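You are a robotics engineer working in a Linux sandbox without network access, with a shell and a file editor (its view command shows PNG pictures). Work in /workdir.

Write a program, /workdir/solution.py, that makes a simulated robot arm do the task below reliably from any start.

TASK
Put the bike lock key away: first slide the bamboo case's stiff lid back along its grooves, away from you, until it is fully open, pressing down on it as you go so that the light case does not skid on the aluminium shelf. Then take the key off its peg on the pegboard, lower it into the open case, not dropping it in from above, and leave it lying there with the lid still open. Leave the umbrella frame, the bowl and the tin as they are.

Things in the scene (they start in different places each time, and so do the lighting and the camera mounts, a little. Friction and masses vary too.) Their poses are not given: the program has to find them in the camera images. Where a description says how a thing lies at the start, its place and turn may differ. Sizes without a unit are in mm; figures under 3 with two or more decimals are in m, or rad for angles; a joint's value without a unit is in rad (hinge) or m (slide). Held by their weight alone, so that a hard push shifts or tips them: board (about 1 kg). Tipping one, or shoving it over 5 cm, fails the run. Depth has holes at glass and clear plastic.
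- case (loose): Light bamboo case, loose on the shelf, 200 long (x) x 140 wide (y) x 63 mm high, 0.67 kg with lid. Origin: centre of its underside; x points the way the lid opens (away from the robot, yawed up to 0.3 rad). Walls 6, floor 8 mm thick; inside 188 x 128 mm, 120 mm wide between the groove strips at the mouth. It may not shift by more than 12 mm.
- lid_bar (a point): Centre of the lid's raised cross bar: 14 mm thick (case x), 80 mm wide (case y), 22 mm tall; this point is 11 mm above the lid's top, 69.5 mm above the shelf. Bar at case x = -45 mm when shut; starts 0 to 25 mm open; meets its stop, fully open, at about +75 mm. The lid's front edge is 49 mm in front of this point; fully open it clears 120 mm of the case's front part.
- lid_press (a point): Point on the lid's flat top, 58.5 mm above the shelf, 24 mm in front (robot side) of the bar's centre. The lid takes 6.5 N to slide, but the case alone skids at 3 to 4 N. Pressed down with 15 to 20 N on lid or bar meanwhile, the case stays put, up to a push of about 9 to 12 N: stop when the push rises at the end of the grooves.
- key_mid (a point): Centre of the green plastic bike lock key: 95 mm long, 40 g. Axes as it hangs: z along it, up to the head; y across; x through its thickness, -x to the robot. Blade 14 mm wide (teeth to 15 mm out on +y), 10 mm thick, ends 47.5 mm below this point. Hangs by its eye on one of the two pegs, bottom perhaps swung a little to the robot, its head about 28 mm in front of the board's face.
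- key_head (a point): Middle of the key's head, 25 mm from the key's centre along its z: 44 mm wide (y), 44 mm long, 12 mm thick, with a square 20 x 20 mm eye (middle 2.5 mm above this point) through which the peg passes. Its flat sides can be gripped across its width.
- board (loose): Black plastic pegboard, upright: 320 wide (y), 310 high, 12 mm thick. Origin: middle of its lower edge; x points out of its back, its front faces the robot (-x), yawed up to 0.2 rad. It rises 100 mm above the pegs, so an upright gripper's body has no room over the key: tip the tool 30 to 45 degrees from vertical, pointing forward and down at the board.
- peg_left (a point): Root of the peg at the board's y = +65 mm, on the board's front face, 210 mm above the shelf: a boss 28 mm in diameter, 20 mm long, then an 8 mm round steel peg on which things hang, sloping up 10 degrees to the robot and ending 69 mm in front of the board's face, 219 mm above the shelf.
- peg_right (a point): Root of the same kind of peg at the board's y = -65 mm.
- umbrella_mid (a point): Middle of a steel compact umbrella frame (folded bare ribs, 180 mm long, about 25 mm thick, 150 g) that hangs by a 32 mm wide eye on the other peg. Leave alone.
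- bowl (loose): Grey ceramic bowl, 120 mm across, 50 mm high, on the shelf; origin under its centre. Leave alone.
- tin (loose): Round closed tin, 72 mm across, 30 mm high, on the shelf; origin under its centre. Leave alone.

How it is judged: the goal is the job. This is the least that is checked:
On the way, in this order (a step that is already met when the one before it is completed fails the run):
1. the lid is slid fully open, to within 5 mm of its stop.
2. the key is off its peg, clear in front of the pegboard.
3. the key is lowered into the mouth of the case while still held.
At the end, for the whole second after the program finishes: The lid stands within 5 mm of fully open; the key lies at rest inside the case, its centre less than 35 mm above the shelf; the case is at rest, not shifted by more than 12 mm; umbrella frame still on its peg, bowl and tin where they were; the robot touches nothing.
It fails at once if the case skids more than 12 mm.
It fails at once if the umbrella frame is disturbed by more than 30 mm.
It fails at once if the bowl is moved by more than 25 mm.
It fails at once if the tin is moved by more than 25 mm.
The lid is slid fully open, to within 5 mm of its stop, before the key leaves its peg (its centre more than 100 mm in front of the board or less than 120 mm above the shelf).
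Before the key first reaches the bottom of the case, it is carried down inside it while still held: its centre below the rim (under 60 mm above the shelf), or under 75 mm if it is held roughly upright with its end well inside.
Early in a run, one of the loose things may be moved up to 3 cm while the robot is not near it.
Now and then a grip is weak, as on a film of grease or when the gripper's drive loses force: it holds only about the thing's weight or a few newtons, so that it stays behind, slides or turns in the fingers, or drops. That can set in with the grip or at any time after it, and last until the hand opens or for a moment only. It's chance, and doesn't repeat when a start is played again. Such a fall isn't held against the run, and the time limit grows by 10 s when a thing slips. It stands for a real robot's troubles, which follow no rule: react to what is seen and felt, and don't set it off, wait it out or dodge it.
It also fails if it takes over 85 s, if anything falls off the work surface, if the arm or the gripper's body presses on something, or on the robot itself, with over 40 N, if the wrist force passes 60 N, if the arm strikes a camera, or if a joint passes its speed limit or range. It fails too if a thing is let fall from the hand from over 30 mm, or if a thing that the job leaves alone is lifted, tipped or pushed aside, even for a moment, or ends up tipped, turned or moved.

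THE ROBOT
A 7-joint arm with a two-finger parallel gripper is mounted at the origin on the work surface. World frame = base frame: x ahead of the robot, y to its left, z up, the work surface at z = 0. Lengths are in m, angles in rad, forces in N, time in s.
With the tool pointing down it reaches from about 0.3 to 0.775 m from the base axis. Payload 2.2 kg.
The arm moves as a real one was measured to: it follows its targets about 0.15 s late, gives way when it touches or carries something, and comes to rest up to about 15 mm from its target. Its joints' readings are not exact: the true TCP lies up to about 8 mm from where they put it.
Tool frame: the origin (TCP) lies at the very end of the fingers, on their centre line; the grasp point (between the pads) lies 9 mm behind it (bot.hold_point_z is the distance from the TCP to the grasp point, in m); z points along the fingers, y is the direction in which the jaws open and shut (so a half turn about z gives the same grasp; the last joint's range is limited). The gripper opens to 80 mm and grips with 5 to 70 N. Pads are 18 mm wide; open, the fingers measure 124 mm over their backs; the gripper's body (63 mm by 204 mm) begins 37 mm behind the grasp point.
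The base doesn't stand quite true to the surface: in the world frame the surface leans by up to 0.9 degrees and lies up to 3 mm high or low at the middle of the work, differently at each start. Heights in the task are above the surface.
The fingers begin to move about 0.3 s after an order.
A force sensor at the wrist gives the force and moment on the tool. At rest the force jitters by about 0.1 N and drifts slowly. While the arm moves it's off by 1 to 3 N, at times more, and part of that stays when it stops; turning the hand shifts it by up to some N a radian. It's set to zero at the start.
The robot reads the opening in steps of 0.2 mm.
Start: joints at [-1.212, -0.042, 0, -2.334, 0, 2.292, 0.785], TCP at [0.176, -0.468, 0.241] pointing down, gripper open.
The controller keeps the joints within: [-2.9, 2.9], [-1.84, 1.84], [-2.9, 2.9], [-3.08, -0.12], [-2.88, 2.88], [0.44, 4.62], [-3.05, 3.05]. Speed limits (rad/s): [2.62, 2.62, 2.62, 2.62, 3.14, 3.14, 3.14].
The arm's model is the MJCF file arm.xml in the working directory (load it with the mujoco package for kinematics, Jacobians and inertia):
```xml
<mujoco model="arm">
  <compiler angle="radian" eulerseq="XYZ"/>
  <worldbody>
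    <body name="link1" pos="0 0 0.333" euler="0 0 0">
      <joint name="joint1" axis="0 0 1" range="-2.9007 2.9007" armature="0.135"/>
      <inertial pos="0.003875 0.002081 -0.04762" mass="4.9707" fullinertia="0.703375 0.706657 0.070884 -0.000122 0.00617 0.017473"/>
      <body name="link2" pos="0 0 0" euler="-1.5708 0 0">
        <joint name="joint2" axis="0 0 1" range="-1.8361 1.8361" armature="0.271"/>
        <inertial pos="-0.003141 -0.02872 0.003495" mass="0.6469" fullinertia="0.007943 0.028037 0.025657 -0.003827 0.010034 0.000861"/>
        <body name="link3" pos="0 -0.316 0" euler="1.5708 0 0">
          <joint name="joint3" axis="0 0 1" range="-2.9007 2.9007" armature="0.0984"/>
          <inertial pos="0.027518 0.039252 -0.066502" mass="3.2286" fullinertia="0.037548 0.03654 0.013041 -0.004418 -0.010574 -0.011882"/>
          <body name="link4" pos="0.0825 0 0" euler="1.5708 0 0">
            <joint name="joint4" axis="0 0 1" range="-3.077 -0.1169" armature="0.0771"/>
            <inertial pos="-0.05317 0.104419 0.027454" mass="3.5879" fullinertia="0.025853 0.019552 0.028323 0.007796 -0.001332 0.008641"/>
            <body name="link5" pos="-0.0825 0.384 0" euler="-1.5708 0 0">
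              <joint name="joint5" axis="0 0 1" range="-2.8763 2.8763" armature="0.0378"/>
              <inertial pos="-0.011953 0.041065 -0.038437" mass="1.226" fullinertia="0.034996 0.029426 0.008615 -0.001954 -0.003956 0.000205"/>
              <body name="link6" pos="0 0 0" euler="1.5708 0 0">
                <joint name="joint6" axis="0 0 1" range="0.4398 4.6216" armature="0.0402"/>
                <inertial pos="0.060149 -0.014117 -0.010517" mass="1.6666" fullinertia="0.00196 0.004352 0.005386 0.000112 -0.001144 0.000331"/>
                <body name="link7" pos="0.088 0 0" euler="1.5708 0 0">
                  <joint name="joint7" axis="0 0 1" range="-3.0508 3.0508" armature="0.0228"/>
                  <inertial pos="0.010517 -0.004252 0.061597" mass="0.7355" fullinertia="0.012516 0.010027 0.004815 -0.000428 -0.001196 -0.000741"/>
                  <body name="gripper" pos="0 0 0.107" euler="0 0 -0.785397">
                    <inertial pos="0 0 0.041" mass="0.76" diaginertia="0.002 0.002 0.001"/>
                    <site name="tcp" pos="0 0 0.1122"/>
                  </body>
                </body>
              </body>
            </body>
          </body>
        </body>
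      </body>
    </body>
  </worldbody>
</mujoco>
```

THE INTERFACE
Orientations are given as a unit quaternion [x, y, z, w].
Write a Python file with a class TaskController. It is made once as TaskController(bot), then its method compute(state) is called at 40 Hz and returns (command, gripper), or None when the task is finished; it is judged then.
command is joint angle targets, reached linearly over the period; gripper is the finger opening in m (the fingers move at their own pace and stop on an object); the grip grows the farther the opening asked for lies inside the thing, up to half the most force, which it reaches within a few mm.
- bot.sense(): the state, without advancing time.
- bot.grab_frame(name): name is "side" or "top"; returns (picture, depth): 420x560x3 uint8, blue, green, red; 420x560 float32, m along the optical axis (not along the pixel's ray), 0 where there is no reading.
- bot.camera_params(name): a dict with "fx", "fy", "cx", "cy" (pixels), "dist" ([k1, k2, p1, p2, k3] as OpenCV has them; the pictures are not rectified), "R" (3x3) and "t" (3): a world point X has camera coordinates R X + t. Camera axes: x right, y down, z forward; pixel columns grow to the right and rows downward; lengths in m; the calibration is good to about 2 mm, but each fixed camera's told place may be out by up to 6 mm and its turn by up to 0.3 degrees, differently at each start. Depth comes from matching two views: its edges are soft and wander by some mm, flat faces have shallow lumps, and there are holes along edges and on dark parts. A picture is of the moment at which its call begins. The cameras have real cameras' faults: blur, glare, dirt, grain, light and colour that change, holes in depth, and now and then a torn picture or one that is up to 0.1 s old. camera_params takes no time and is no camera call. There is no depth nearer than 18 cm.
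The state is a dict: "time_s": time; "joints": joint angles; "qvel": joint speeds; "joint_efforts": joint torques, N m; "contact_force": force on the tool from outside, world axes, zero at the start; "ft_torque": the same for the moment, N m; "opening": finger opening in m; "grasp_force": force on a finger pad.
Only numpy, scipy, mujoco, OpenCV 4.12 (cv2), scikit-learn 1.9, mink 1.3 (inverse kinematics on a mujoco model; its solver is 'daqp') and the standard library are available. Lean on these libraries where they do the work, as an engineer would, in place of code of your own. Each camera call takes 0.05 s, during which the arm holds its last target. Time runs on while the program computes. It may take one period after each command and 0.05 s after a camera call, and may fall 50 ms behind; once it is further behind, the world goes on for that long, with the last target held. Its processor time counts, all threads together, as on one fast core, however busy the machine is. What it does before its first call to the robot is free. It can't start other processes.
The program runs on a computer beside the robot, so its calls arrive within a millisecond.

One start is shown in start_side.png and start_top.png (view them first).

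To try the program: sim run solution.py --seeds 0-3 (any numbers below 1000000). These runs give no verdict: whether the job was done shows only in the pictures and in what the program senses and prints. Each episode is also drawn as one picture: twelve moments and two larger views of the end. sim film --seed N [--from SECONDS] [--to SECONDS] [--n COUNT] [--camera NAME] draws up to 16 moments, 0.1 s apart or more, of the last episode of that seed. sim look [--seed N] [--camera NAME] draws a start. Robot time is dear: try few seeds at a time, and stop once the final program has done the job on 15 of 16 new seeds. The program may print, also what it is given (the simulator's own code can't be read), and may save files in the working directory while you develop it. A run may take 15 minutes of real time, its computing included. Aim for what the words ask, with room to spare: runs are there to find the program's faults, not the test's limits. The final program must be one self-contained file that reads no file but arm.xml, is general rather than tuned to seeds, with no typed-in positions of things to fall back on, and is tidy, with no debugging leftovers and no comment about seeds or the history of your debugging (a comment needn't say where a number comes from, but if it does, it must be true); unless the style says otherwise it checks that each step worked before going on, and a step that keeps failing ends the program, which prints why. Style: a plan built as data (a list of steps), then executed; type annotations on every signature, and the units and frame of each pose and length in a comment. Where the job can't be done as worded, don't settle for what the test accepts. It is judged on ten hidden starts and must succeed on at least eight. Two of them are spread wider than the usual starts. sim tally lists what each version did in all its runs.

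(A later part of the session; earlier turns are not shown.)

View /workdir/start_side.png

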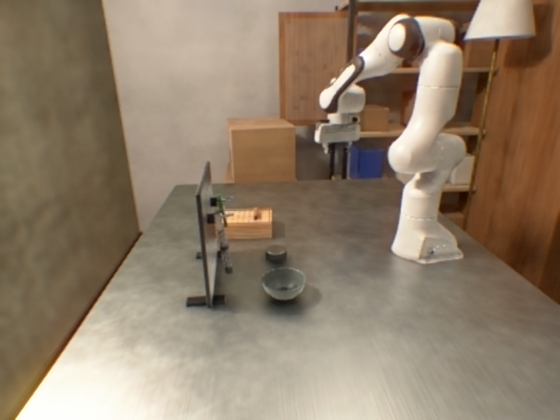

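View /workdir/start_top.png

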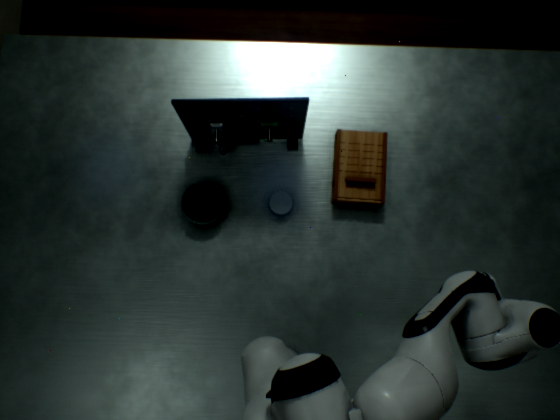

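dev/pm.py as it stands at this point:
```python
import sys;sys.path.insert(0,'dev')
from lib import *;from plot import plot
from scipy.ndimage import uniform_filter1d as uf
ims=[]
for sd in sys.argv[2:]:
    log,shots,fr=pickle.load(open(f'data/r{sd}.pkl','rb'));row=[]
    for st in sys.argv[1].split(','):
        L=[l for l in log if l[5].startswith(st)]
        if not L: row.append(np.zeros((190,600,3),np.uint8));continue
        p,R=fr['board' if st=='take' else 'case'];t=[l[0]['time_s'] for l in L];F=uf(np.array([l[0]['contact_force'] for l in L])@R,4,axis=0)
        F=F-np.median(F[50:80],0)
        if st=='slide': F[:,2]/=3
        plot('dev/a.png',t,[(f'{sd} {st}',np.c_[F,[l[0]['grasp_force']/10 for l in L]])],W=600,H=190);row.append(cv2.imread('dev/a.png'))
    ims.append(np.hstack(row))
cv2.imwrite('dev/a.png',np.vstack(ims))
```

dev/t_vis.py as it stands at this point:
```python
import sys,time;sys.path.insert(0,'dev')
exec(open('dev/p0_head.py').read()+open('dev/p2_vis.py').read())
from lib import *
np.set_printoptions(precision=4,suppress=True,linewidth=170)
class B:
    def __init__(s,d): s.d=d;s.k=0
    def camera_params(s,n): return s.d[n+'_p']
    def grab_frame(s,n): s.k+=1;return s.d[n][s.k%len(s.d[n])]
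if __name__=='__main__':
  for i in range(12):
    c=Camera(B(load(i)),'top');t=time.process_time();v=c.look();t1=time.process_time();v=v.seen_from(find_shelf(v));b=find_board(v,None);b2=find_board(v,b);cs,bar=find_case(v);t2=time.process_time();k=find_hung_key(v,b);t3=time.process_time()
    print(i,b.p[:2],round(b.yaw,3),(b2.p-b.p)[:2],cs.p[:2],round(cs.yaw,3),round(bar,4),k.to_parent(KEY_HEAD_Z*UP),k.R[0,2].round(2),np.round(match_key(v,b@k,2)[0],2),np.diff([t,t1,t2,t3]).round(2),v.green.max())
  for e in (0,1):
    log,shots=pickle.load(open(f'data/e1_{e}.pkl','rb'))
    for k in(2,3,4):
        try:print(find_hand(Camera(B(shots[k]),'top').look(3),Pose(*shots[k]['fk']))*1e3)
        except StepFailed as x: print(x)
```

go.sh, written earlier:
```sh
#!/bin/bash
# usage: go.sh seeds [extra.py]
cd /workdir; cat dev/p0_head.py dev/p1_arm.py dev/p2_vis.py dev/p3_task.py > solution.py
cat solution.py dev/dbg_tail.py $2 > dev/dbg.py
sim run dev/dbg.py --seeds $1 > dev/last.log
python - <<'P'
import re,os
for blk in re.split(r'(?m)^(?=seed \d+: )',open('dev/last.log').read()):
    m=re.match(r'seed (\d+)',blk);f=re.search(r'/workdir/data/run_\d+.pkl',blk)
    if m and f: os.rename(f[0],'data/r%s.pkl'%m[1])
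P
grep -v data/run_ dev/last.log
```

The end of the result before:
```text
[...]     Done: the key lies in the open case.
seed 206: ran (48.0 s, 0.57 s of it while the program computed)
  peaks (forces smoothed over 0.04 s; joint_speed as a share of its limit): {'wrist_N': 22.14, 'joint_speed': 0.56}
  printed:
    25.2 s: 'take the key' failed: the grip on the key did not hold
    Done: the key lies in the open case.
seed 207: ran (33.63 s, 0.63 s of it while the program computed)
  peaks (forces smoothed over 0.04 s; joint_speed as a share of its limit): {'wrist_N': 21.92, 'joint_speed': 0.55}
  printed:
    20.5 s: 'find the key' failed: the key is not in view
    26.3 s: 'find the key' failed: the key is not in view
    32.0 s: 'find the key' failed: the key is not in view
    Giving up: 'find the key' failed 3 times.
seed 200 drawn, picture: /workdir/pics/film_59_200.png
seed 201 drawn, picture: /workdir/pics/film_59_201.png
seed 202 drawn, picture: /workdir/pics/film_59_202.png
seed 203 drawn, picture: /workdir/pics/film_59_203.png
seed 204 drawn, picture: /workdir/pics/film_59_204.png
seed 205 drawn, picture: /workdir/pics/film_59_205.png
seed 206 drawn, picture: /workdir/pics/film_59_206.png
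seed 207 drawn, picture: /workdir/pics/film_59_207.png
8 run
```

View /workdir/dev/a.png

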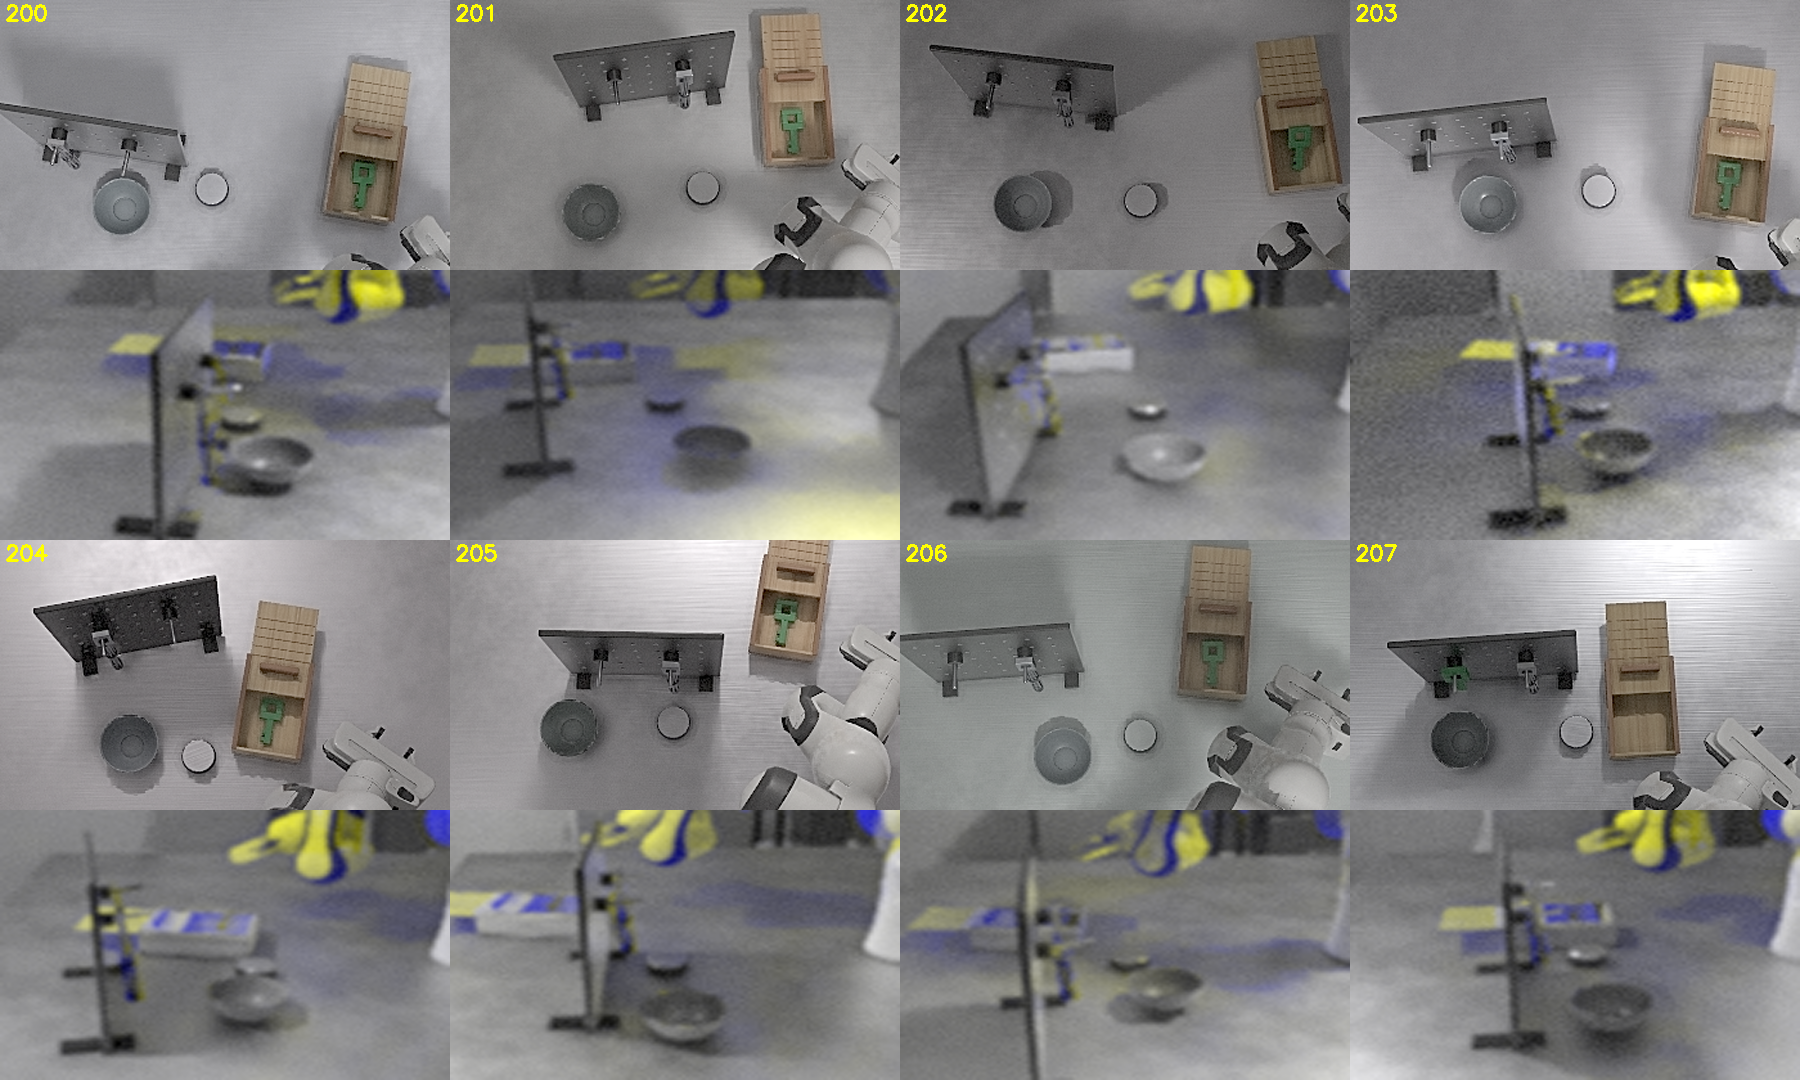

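```bash
cd /workdir; dev/go.sh 205,207; python dev/pm.py take 205; cp dev/a.png dev/b.png; cat > dev/t_key.py <<'E'
import sys;sys.path.insert(0,'dev')
from t_vis import *
R=[]
for sd in sys.argv[1:]:
  log,shots,fr=pickle.load(open(f'data/r{sd}.pkl','rb'));S=[d for (t,n),d in shots.items() if n=='top' and d['step'] in('survey','find the key')][:3];row=[]
  for d in (S+S)[:3]:
    v=Camera(B(d),'top').look();v=v.seen_from(find_shelf(v));b=find_board(v,Pose(*fr['board']));u,w=v.pixels(b.to_parent([-.03,0,.2]))[0].astype(int)
    k=find_hung_key(v,b);print(sd,k and k.p,[round(match_key(v,v.green,b@Pose(HUNG_HEAD+(0,y,0),turn('y',.15))@Pose(-KEY_HEAD_Z*UP,np.eye(3)),5)[0],2) for y in(.065,-.065)])
    im=np.uint8((np.mean([f[0] for f in d['top']],0)/255)**.45*255)
    row.append(np.vstack([cv2.resize(a[w-25:w+30,u-60:u+60],None,fx=5,fy=5) for a in(im,cv2.cvtColor(np.uint8(np.clip(v.green*100,0,255)),8))]))
  R.append(np.hstack(row))
cv2.imwrite('dev/a.png',np.vstack(R))
E
python dev/t_key.py 205 207
```

View /workdir/dev/a.png

View /workdir/dev/b.png

```text
seed 205: ran (40.49 s, 0.99 s of it while the program computed)
  peaks (forces smoothed over 0.04 s; joint_speed as a share of its limit): {'wrist_N': 22.19, 'joint_speed': 0.62}
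  printed:
    0.0 survey: case [ 0.6751 -0.1836] -0.188 bar -0.0333 board [0.5437 0.1237] -0.04 err [0. 0. 0.]
    2.2 find the lid: case [ 0.6762 -0.1832] -0.184 bar -0.0335 board [0.5435 0.1229] -0.04 err [-5.07    3.9867 -0.6112]
    changed 0
    13.5 slide the lid: lid felt-seen -0.6
    15.7 check the lid: case [ 0.6761 -0.184 ] -0.188 bar 0.0799 board [0.5438 0.1234] -0.04 err [-7.0179  2.8405 -0.0644]
    19.2 find the key: peg head [-0.0297  0.0641  0.203 ] board [0.5435 0.1242] err [-2.7031 -3.8812 -0.8215]
    26.3 take the key: grip 0.0437 35.0
    28.7 carry the key: 
    36.5 lay the key down: 
    38.6 check the result: case [ 0.6762 -0.1841] -0.186 bar 0.0795 board [0.5437 0.125 ] -0.04 err [-6.8555  3.7484  0.5931] key [-0.0265  0.0047  0.0121]
    Done: the key lies in the open case.
    MOVED mm: bowl/tin [2.  1.5] board [0.2 2.2] -0.002 case [-0.1 -0.9] -0.002 umbrella dz 3.4
seed 207: ran (33.73 s, 1.16 s of it while the program computed)
  peaks (forces smoothed over 0.04 s; joint_speed as a share of its limit): {'wrist_N': 21.9, 'joint_speed': 0.55}
  printed:
    numpy/lib/_nanfunctions_impl.py:1214: RuntimeWarning: Mean of empty slice
      return np.nanmean(a, axis, out=out, keepdims=keepdims)
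    0.0 survey: case [ 0.452  -0.1035] 0.056 bar -0.0223 board [0.5199 0.185 ] 0.06 err [0. 0. 0.]
    2.5 find the lid: case [ 0.4522 -0.1038] 0.054 bar -0.0236 board [0.5197 0.182 ] 0.06 err [-12.1367   2.2744   1.1428]
    changed 0
    12.9 slide the lid: lid felt-seen 0.2
    14.9 check the lid: case [ 0.4519 -0.1049] 0.046 bar 0.0786 board [0.5199 0.1848] 0.06 err [-10.8724   1.3321  -0.149 ]
    20.6 s: 'find the key' failed: the key is not in view
    26.3 s: 'find the key' failed: the key is not in view
    32.0 s: 'find the key' failed: the key is not in view
    Giving up: 'find the key' failed 3 times.
    MOVED mm: bowl/tin [1.  0.8] board [0.5 2.3] 0.0 case [-0.1 -0.8] -0.009 umbrella dz nan
seed 205 drawn, picture: /workdir/pics/film_61_205.png
seed 207 drawn, picture: /workdir/pics/film_61_207.png
2 run
205 [-0.0326  0.065   0.1783] [0.7, 0.0]
205 [-0.0334  0.0641  0.1783] [0.68, 0.0]
205 [-0.0326  0.065   0.1783] [0.7, 0.0]
207 None [0.37, 0.08]
207 None [0.3, 0.0]
207 None [0.36, 0.0]
```

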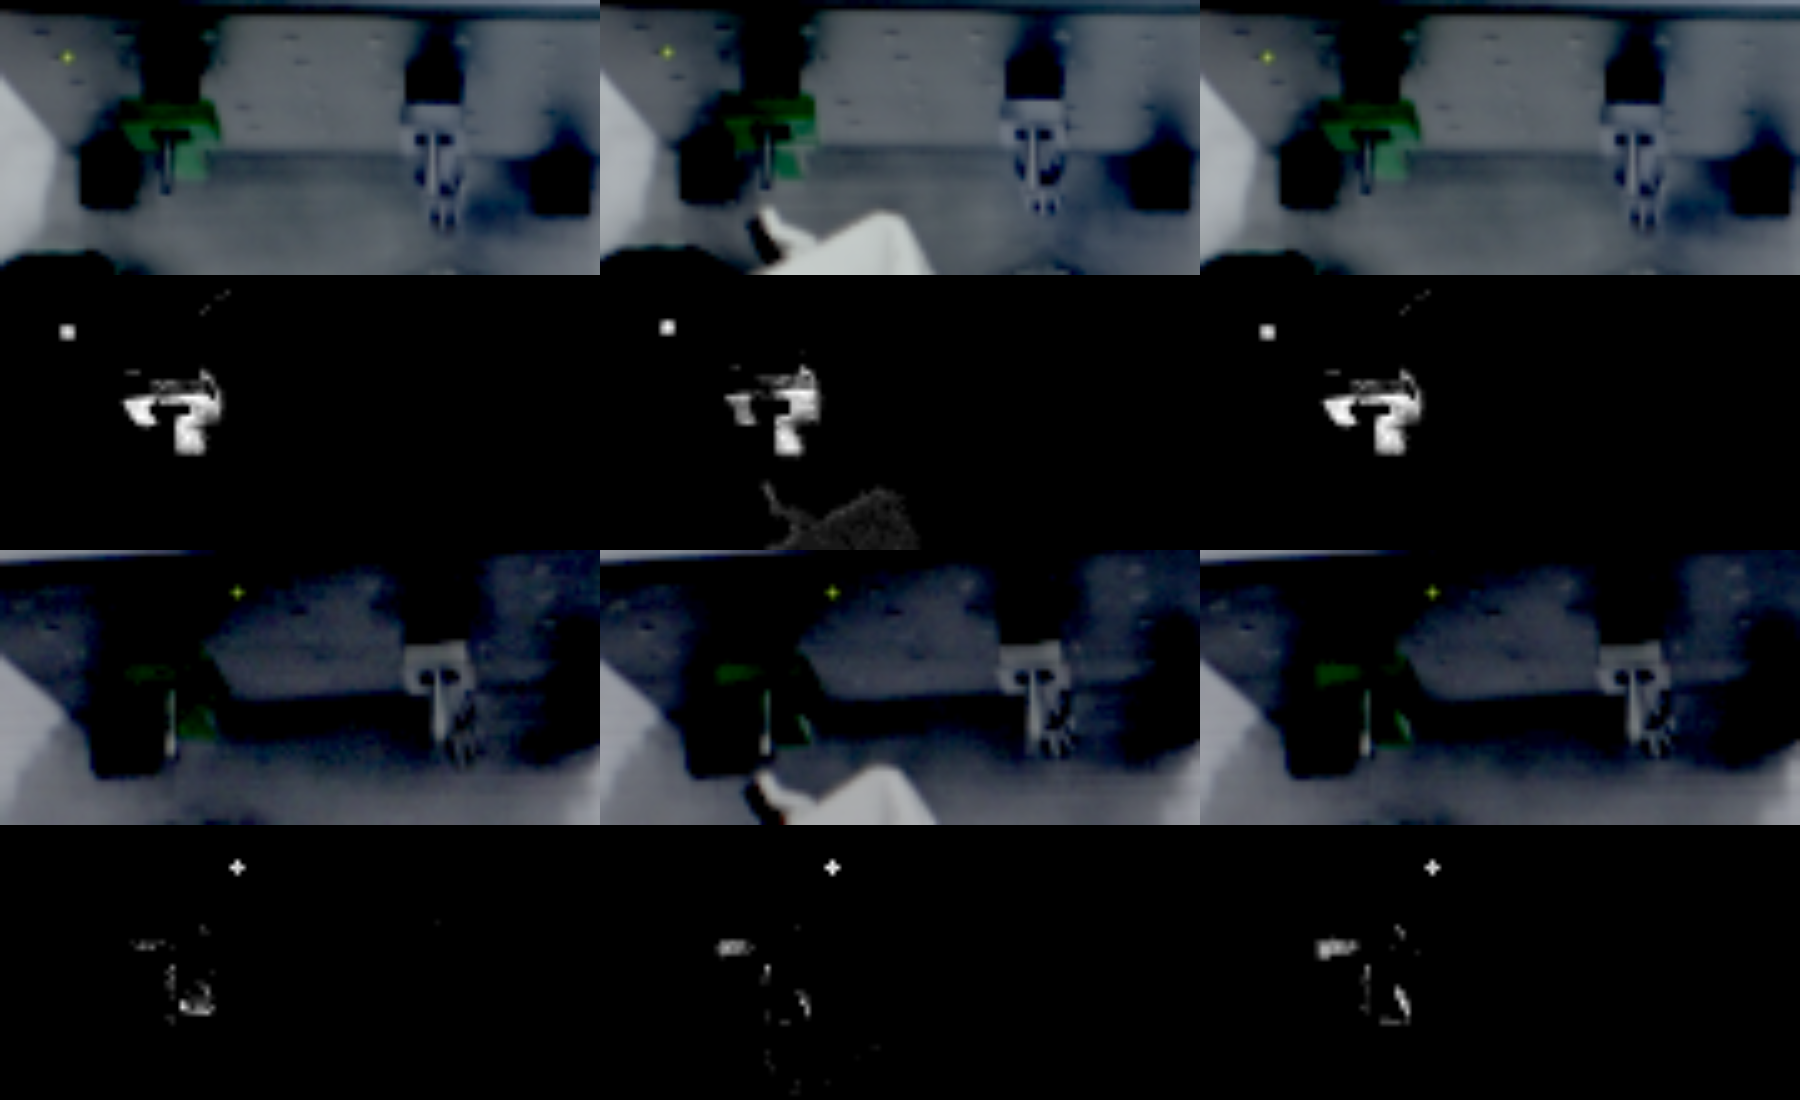

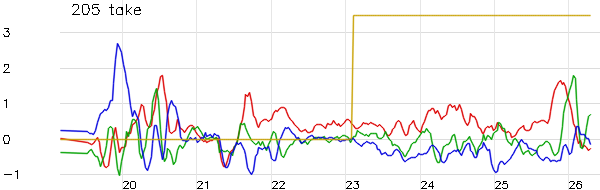

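```bash
cd /workdir; md5sum solution.py; cat > dev/t_depth.py <<'E'
import sys,glob,re;sys.path.insert(0,'dev')
from t_vis import *
R={}
for f in sorted(glob.glob('data/r*.pkl')):
  log,shots,fr=pickle.load(open(f,'rb'));sh=None;got=False
  for (t,n),d in shots.items():
    if n!='top' or d['step'] not in('survey','check the lid','find the key','check the result'): continue
    if d['step']=='find the key' and t>21: continue
    v=Camera(B(d),'top').look();sh=sh or find_shelf(v);v=v.seen_from(sh);b=find_board(v,Pose(*fr['board']));L=b.to_local(v.points)
    low=[int(inside(L,(-.07,y-.025,.035),(-.015,y+.025,.11)).sum()) for y in(.065,-.065)]
    if d['step']=='survey':
        k=find_hung_key(v,b);ky=.065 if k is None else np.sign(k.p[1])*.065
    i=int(ky<0);M=L-(0,ky,0);M[...,1]=abs(M[...,1])
    head=int(inside(M,(-.045,.008,.17),(-.02,.026,.235)).sum())
    st='absent' if d['step']=='check the result' else 'present'
    R.setdefault(st+' head',[]).append(head);R.setdefault(st+' low at key peg',[]).append(low[i]);R.setdefault('low at umbrella',[]).append(low[1-i])
    if d['step'].startswith('check'):
        c,bar=find_case(v,b,None);C=c.to_local(v.points);z=C[inside(C,(-.075,-.04,-.01),(.012,.04,.06))][:,2]
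        R.setdefault(d['step']+' relief',[]).append(round((np.percentile(z,85)-np.percentile(z,25))*1e3,1))
for k,x in R.items(): print(k,sorted(x))
E
python dev/t_depth.py
```

```text
51cc4af35a56dee47c5192dd51599f4b  solution.py
present head [38, 63, 69, 71, 72, 73, 75, 75, 76, 77, 79, 79, 80, 80, 80, 80, 81, 81, 81, 82, 82, 83, 83, 83, 85, 85, 86, 88, 89, 89, 90, 90, 91, 91, 91, 93, 93, 94, 94, 95, 95, 97, 97, 98, 99, 99, 99, 99, 100, 100, 101, 102, 102, 103, 104, 105, 106, 106, 107, 107, 108, 108, 109, 109, 113, 113, 116, 116, 129, 131]
present low at key peg [0, 0, 0, 0, 0, 0, 1, 1, 1, 1, 1, 1, 1, 1, 1, 1, 1, 2, 2, 2, 2, 2, 2, 2, 2, 3, 3, 3, 3, 3, 3, 3, 3, 4, 4, 4, 4, 4, 5, 5, 5, 5, 5, 5, 5, 5, 5, 6, 6, 6, 6, 7, 7, 7, 8, 8, 8, 8, 8, 8, 9, 9, 9, 10, 10, 10, 11, 13, 14, 15]
low at umbrella [22, 28, 29, 29, 32, 32, 33, 35, 36, 36, 40, 42, 49, 50, 51, 51, 52, 53, 53, 54, 54, 55, 55, 55, 55, 56, 56, 56, 57, 57, 59, 59, 59, 59, 60, 61, 61, 61, 62, 62, 63, 63, 63, 63, 63, 63, 63, 64, 64, 64, 64, 64, 64, 64, 65, 65, 66, 66, 66, 67, 67, 67, 67, 70, 71, 71, 71, 71, 71, 72, 73, 75, 75, 75, 75, 78, 78, 79, 80, 80, 81, 81, 82, 82, 83, 83, 84, 84, 86, 88, 99]
check the lid relief [np.float64(3.5), np.float64(3.5), np.float64(3.7), np.float64(3.7), np.float64(3.7), np.float64(3.8), np.float64(3.8), np.float64(3.8), np.float64(3.8), np.float64(4.1), np.float64(4.1), np.float64(4.2), np.float64(4.3), np.float64(4.3), np.float64(4.3), np.float64(4.5), np.float64(4.6), np.float64(4.8), np.float64(4.9), np.float64(4.9), np.float64(4.9), np.float64(5.1), np.float64(5.1)]
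absent head [0, 0, 0, 0, 0, 0, 0, 0, 0, 0, 0, 0, 2, 2, 2, 3, 4, 4, 5, 8, 14]
absent low at key peg [0, 0, 0, 0, 0, 0, 0, 0, 0, 0, 0, 0, 0, 1, 2, 2, 3, 3, 3, 3, 5]
check the result relief [np.float64(8.0), np.float64(8.0), np.float64(8.1), np.float64(8.3), np.float64(8.3), np.float64(8.3), np.float64(8.4), np.float64(8.5), np.float64(8.5), np.float64(8.8), np.float64(9.1), np.float64(9.1), np.float64(9.2), np.float64(9.5), np.float64(10.0), np.float64(10.1), np.float64(10.1), np.float64(10.3), np.float64(10.3), np.float64(11.6), np.float64(20.0)]
```

```bash
cd /workdir && cat dev/p2_vis.py
```

```bash
cd /workdir && cat dev/p3_task.py
```

```bash
cd /workdir && cat dev/p0_head.py dev/p1_arm.py; cat dev/go.sh dev/t_key.py dev/t_depth.py; ls data
```

```text
# ------------------------------------------------------------------ seeing

HAND_FACE_X = 0.019  # m, tool frame, the flat side of the hand's body
HAND_EDGE_Z = -0.0525  # m, tool frame, where that side ends towards the fingers, as depth shows it


@dataclass(frozen=True)
class View:
    """A few frames of one camera, merged. Its points are in the frame in which `camera` is given."""
    green: Array  # per pixel, how much greener than the rest of the picture
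    points: Array  # m, per pixel; NaN where there is no depth
    rays: Array  # per pixel, camera frame, scaled to unit depth
    camera: Pose
    matrix: Array  # pixels, the camera's intrinsics
    distortion: Array

    def seen_from(self, frame: Pose) -> View:
        return View(self.green, frame.to_local(self.points), self.rays, frame.inverse() @ self.camera,
                    self.matrix, self.distortion)

    def pixels(self, points: Array) -> Array:
        local = self.camera.to_local(points).reshape(-1, 3)
        return cv2.projectPoints(local, np.zeros(3), np.zeros(3), self.matrix, self.distortion)[0][:, 0]

    def on_plane(self, mask: Array, axis: int, level: float) -> Array:
        """Where the masked pixels' rays reach level (m) along a coordinate axis."""
        rays = self.rays[mask] @ self.camera.R.T
        return self.camera.p + rays * ((level - self.camera.p[axis]) / rays[:, axis])[:, None]


class Camera:
    def __init__(self, bot: Any, name: str) -> None:
        self.bot, self.name = bot, name
        params = bot.camera_params(name)
        self.pose = Pose(np.asarray(params["t"]), np.asarray(params["R"])).inverse()  # in base, as told
        self.matrix = np.array([[params["fx"], 0, params["cx"]], [0, params["fy"], params["cy"]], [0, 0, 1]])
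        self.distortion = np.asarray(params["dist"], float)
        pixels = np.dstack(np.meshgrid(np.arange(560.0), np.arange(420.0)))
        flat = cv2.undistortPoints(pixels.reshape(-1, 1, 2), self.matrix, self.distortion)
        self.rays = np.dstack([flat.reshape(420, 560, 2), np.ones((420, 560))])

    def look(self, frames: int = 5) -> View:
        """The median of several frames, which removes grain and torn pictures; in base, as told."""
        pictures, depths = zip(*(self.bot.grab_frame(self.name) for _ in range(frames)))
        blue, green, red = cv2.split(np.sort(pictures, axis=0)[frames // 2].astype(np.float32))
        greenness = (green - np.maximum(red, blue)) / np.sqrt(green + 10)
        greenness = np.maximum(greenness - max(float(np.median(greenness[::4, ::4])), 0.0), 0)
        missing = np.sum(np.array(depths) <= 0, axis=0)
        middle = np.minimum((missing + frames) // 2, frames - 1)
        depth = np.take_along_axis(np.sort(depths, axis=0), middle[None], axis=0)[0]
        depth[missing > frames // 2] = np.nan
        return View(greenness, self.pose.to_parent(self.rays * depth[..., None]), self.rays, self.pose,
                    self.matrix, self.distortion)


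def inside(points: Array, low: Any, high: Any) -> Array:
    return np.all((points > low) & (points < high), axis=-1)


def blobs(mask: Array, least: int) -> list[Array]:
    """The connected parts of mask with at least so many pixels, largest first."""
    _, labels, stats, _ = cv2.connectedComponentsWithStats(mask.astype(np.uint8))
    areas = stats[1:, cv2.CC_STAT_AREA]
    return [labels == k + 1 for k in np.argsort(-areas) if areas[k] >= least]


def outline(across: Array, along: Array, side: str) -> float:
    """The "min" or "max" of along (m), as the median over 4 mm strips of across (m)."""
    if len(across) < 20:
        raise StepFailed("too little depth to find an outline")
    strips = max(1, int(np.ptp(across) / 0.004))
    return float(np.nanmedian(binned_statistic(across, along, side, strips).statistic))


def find_shelf(view: View) -> Pose:
    """The shelf frame in the view's frame."""
    points = view.points[::5, ::5]
    points = points[inside(points, (0.25, -0.5, -0.04), (0.8, 0.5, 0.04))]
    if len(points) < 300:
        raise StepFailed("the shelf is not in view")
    terms = np.c_[points[:, :2], np.ones(len(points))]
    a, b, c = least_squares(lambda k: terms @ k - points[:, 2], np.zeros(3), loss="cauchy", f_scale=0.003).x
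    return Pose(c * UP, Rotation.align_vectors([[-a, -b, 1.0]], [UP])[0].as_matrix())


def find_board(view: View, before: Optional[Pose]) -> Pose:
    """The board frame in the shelf frame, from its front face; near before, if that is given."""
    if before is None:
        mask = inside(view.points, (0.36, -0.6, 0.1), (0.95, 0.6, 0.285))
    else:
        mask = inside(before.to_local(view.points), (-0.055, -0.22, 0.1), (0.055, 0.22, 0.285))
    for blob in blobs(mask, 300):
        points = view.points[blob]
        slope, x = least_squares(lambda k: k[0] * points[:, 1] + k[1] - points[:, 0],
                                 [0.0, np.median(points[:, 0])], loss="cauchy", f_scale=0.002).x
        face = upright(x, 0.0, -np.arctan(slope))
        local = face.to_local(points)
        local = local[np.abs(local[:, 0]) < 0.006]
        if len(local) < 200:
            continue
        right, left = (outline(local[:, 2], local[:, 1], side) for side in ("min", "max"))
        if 0.28 < left - right < 0.345:
            return face @ upright(0.0, (left + right) / 2, 0.0)
    raise StepFailed("the pegboard is not in view")


def case_heights(points: Array, fit: Array) -> Array:
    """The case's blurred height (m) under points (shelf frame); fit: x, y (m), yaw (rad), bar's case x (m)."""
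    x, y, _ = upright(*fit[:3]).to_local(points).T
    bar = fit[3]

    def patch(x_from: float, x_to: float, half_width: float) -> Array:
        edges = expit(np.array([x - x_from, x - x_to, y + half_width, y - half_width]) / 0.0022)
        return (edges[0] - edges[1]) * (edges[2] - edges[3])

    return (0.060 * patch(-0.1, 0.1, 0.07) - 0.052 * patch(MOUTH_X[0], bar - 0.049, 0.061)
            + LID_Z * patch(0.1, max(0.1, bar + 0.14), 0.063) + 0.02 * patch(bar - 0.007, bar + 0.007, 0.04))


def case_guesses(view: View, board: Pose) -> Iterator[tuple[Pose, float]]:
    """Rough case frames (shelf frame) and bar places (m, case x), from blobs of the case's height and size."""
    on_board = inside(board.to_local(view.points), (-0.02, -0.17, 0.0), (0.03, 0.17, 1.0))
    for blob in blobs(inside(view.points, (0.22, -0.65, 0.04), (0.95, 0.65, 0.1)) & ~on_board, 1500):
        top = view.points[blob]
        corners = cv2.boxPoints(cv2.minAreaRect(top[:, :2].astype(np.float32)))
        edge = corners[1] - corners[0]
        yaw = (np.arctan2(edge[1], edge[0]) + np.pi / 4) % (np.pi / 2) - np.pi / 4
        (front, right), (back, left) = np.percentile((top @ turn("z", yaw))[:, :2], [1, 99], axis=0)
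        if 0.12 < left - right < 0.18 and 0.17 < back - front < 0.35:
            yield (upright(0, 0, yaw) @ upright(front + 0.097, (left + right) / 2, 0),
                   float(np.clip(back - front - 0.237, BAR_SHUT_X, BAR_OPEN_X)))


def find_case(view: View, board: Pose, before: Optional[Pose]) -> tuple[Pose, float]:
    """The case frame in the shelf frame, and the case x (m) of the lid's bar; before is a second guess."""
    earlier = [] if before is None else [(before, BAR_OPEN_X), (before, BAR_SHUT_X + 0.012)]
    for guess, bar in itertools.chain(case_guesses(view, board), earlier):
        near = view.points[inside(guess.to_local(view.points), (-0.115, -0.085, -0.02), (bar + 0.16, 0.085, 0.1))]
        if len(near) < 3000:
            continue
        fit = least_squares(lambda k: case_heights(near, k) - near[:, 2], [*guess.p[:2], guess.yaw, bar],
                            loss="soft_l1", f_scale=0.005, x_scale=[1, 1, 10, 1], max_nfev=20)
        if np.mean(np.abs(fit.fun)) < 0.009:
            return upright(*fit.x[:3]), float(fit.x[3])
    raise StepFailed("the case is not in view")


def find_hand(view: View, tool: Pose) -> Array:
    """How far (m, view's frame) the hand is seen from tool, by the upturned flat side of its body."""
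    local = tool.to_local(view.points)
    local = local[inside(local, (-0.04, -0.14, -0.14), (0.06, 0.14, 0.0))]
    eye = tool.to_local(view.camera.p)
    parallax = HAND_FACE_X * eye[1] / np.linalg.norm(eye)  # the body's thickness shifts its outline
    offset = np.zeros(3)
    for depth in (0.025, 0.008, 0.006):
        points = local - offset
        face = points[np.abs(points[:, 0] - HAND_FACE_X) < depth]
        core = face[inside(np.abs(face), (-1, 0.04, 0.065), (1, 0.085, 0.095))]
        if len(core) < 60:
            raise StepFailed("the hand is not in view")
        offset[0] += np.median(core[:, 0]) - HAND_FACE_X
        points = local - offset
        face = points[np.abs(points[:, 0] - HAND_FACE_X) < 0.005]
        band = face[(face[:, 2] > -0.1) & (face[:, 2] < -0.06)]
        ends = [outline(band[:, 2], band[:, 1], side) for side in ("min", "max")]
        middle = face[np.abs(face[:, 1]) < 0.09]
        offset[1:] += np.mean(ends) - parallax, outline(middle[:, 1], middle[:, 2], "max") - HAND_EDGE_Z
    if not 0.175 < ends[1] - ends[0] < 0.215 or np.linalg.norm(offset) > 0.035:
        raise StepFailed("the hand does not look as it should")
    return tool.R @ offset


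def match_key(view: View, evidence: Array, key: Pose, reach: int) -> tuple[float, Array]:
    """Slide the outline of a key at this pose over the evidence picture, up to reach pixels each way.

    Returns the best correlation and the horizontal shift (m, view's frame) that gives it.
    """
    zoom = 3
    hulls = [view.pixels(key.to_parent(box_corners(*box))) for box in KEY_BOXES]
    corner = np.floor(np.vstack(hulls).min(axis=0)) - 4
    size = (np.ceil(np.vstack(hulls).max(axis=0)) + 5 - corner).astype(int)
    template = np.zeros(size[::-1] * zoom, np.float32)
    for hull in hulls:
        vertices = np.round(((hull - corner + 0.5) * zoom - 0.5) * 16).astype(np.int32)
        cv2.fillConvexPoly(template, cv2.convexHull(vertices), 1.0, shift=4)
    patch = cv2.getRectSubPix(evidence, tuple(size + 2 * reach), tuple(corner + (size - 1) / 2))
    patch = cv2.resize(patch, None, fx=zoom, fy=zoom, interpolation=cv2.INTER_LINEAR)
    scores = cv2.matchTemplate(patch, cv2.GaussianBlur(template, (0, 0), 0.7 * zoom), cv2.TM_CCOEFF_NORMED)
    _, score, _, best = cv2.minMaxLoc(scores)
    origin, *moved = view.pixels(key.p + 0.01 * np.array([[0, 0, 0], [1, 0, 0], [0, 1, 0]]))
    shift = np.linalg.solve((np.array(moved) - origin).T / 0.01, np.array(best) / zoom - reach)
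    return score, np.append(shift, 0.0)


def find_hung_key(view: View, board: Pose) -> Optional[Pose]:
    """The key frame in the board frame, if the key hangs on a peg. view: shelf frame."""
    found = []
    for y, out in itertools.product((PEG_Y, -PEG_Y), (0.0, 0.02)):
        key = Pose(HUNG_HEAD + (0, y, 0) + out * PEG_OUT, turn("y", HUNG_SWING)) @ Pose(-KEY_HEAD_Z * UP, np.eye(3))
        score, shift = match_key(view, view.green, board @ key, 5)
        found.append((score, key.shifted(np.clip(shift @ board.R, (-1, -0.005, 0), (1, 0.005, 0)))))  # eye on peg
    score, key = max(found, key=lambda match: match[0])
    column, row = view.pixels((board @ key).to_parent(KEY_HEAD_Z * UP))[0].round().astype(int)
    aloft = np.any(view.points[row - 2:row + 3, column - 2:column + 3, 2] > 0.15)
    return key if score > 0.55 and aloft else None


def find_lying_key(view: View, board: Pose) -> Optional[Pose]:
    """The key frame in the shelf frame, if the key lies low somewhere within reach."""
    mirror = inside(board.to_local(view.points), (-0.008, -0.17, 0.018), (0.02, 0.17, 1.0))  # the glossy face
    low = inside(view.points, (0.2, -0.6, -0.01), (0.85, 0.6, 0.11))
    green = cv2.GaussianBlur(view.green, (0, 0), 1.0) * (low & ~mirror)
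    peak = cv2.GaussianBlur(green, (0, 0), 2.0).max()
    for blob in blobs(green > max(0.5 * peak, 0.35), 50)[:1]:
        points = view.points[blob]
        height = float(np.percentile(points[:, 2], 60))
        centre = view.on_plane(blob, 2, height).mean(axis=0)
        evidence, gradient, rolls = np.minimum(green / peak, 1), np.zeros(2), (0.0,)
        if height < 0.016:  # flat on the shelf: its height shows it even in deep shadow
            relief = np.nan_to_num(view.points[..., 2]) / 0.01
            evidence = evidence + 0.6 * np.clip(relief, 0, 1) * (relief < 1.8)
        else:  # on its edge, or on or against something
            rolls = (0.0, np.pi / 2)
            gradient = np.linalg.lstsq(points[:, :2] - points[:, :2].mean(axis=0), points[:, 2] - height)[0]
        found = []
        for yaw, roll in itertools.product(np.arange(0, 2 * np.pi, 0.1), rolls):
            rise = np.arctan(gradient @ (np.cos(yaw), np.sin(yaw)))
            axes = turn("z", yaw + np.pi) @ turn("y", rise - np.pi / 2) @ turn("z", roll)
            key = Pose(np.append(centre[:2], max(height - 0.005, 0.006)) - 0.014 * axes[:, 2], axes)
            score, shift = match_key(view, evidence.astype(np.float32), key, 7)
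            found.append((score, key.shifted(shift)))
        score, key = max(found, key=lambda match: match[0])
        return key if score > 0.45 else None
    return None


def find_held_angle(view: View, length: float) -> Optional[float]:
    """The held key's angle (rad) from tool z towards tool x, in a side view given in the tool frame.

    length (m) is how far the key sticks out from the grasp point.
    """
    near = inside(view.points, (-0.11, -0.05, -0.03), (0.11, 0.05, 0.1))
    green = cv2.GaussianBlur(view.green, (0, 0), 0.8) * cv2.dilate(near.astype(np.uint8), np.ones((5, 5)))
    mask = green > max(0.3 * green.max(), 0.35)
    points = view.on_plane(mask, 1, 0.0) - GRASP_Z * UP
    reach = np.linalg.norm(points, axis=1)
    blade = points[(reach > 0.55 * length) & (reach < length + 0.02)]
    return float(np.median(np.arctan2(blade[:, 0], blade[:, 2]))) if len(blade) > 8 else None


def changed_pixels(before: View, after: View, case: Pose) -> int:
    """How many pixels of the case and its surroundings changed depth. case: in the views' frame."""
    zone = [inside(case.to_local(view.points), (-0.14, -0.11, 0.025), (0.2, 0.11, RIM_Z)) for view in (before, after)]
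    changed = (zone[0] | zone[1]) & (np.linalg.norm(after.points - before.points, axis=2) > 0.02)
    return int(cv2.morphologyEx(changed.astype(np.uint8), cv2.MORPH_OPEN, np.ones((2, 2))).sum())
```

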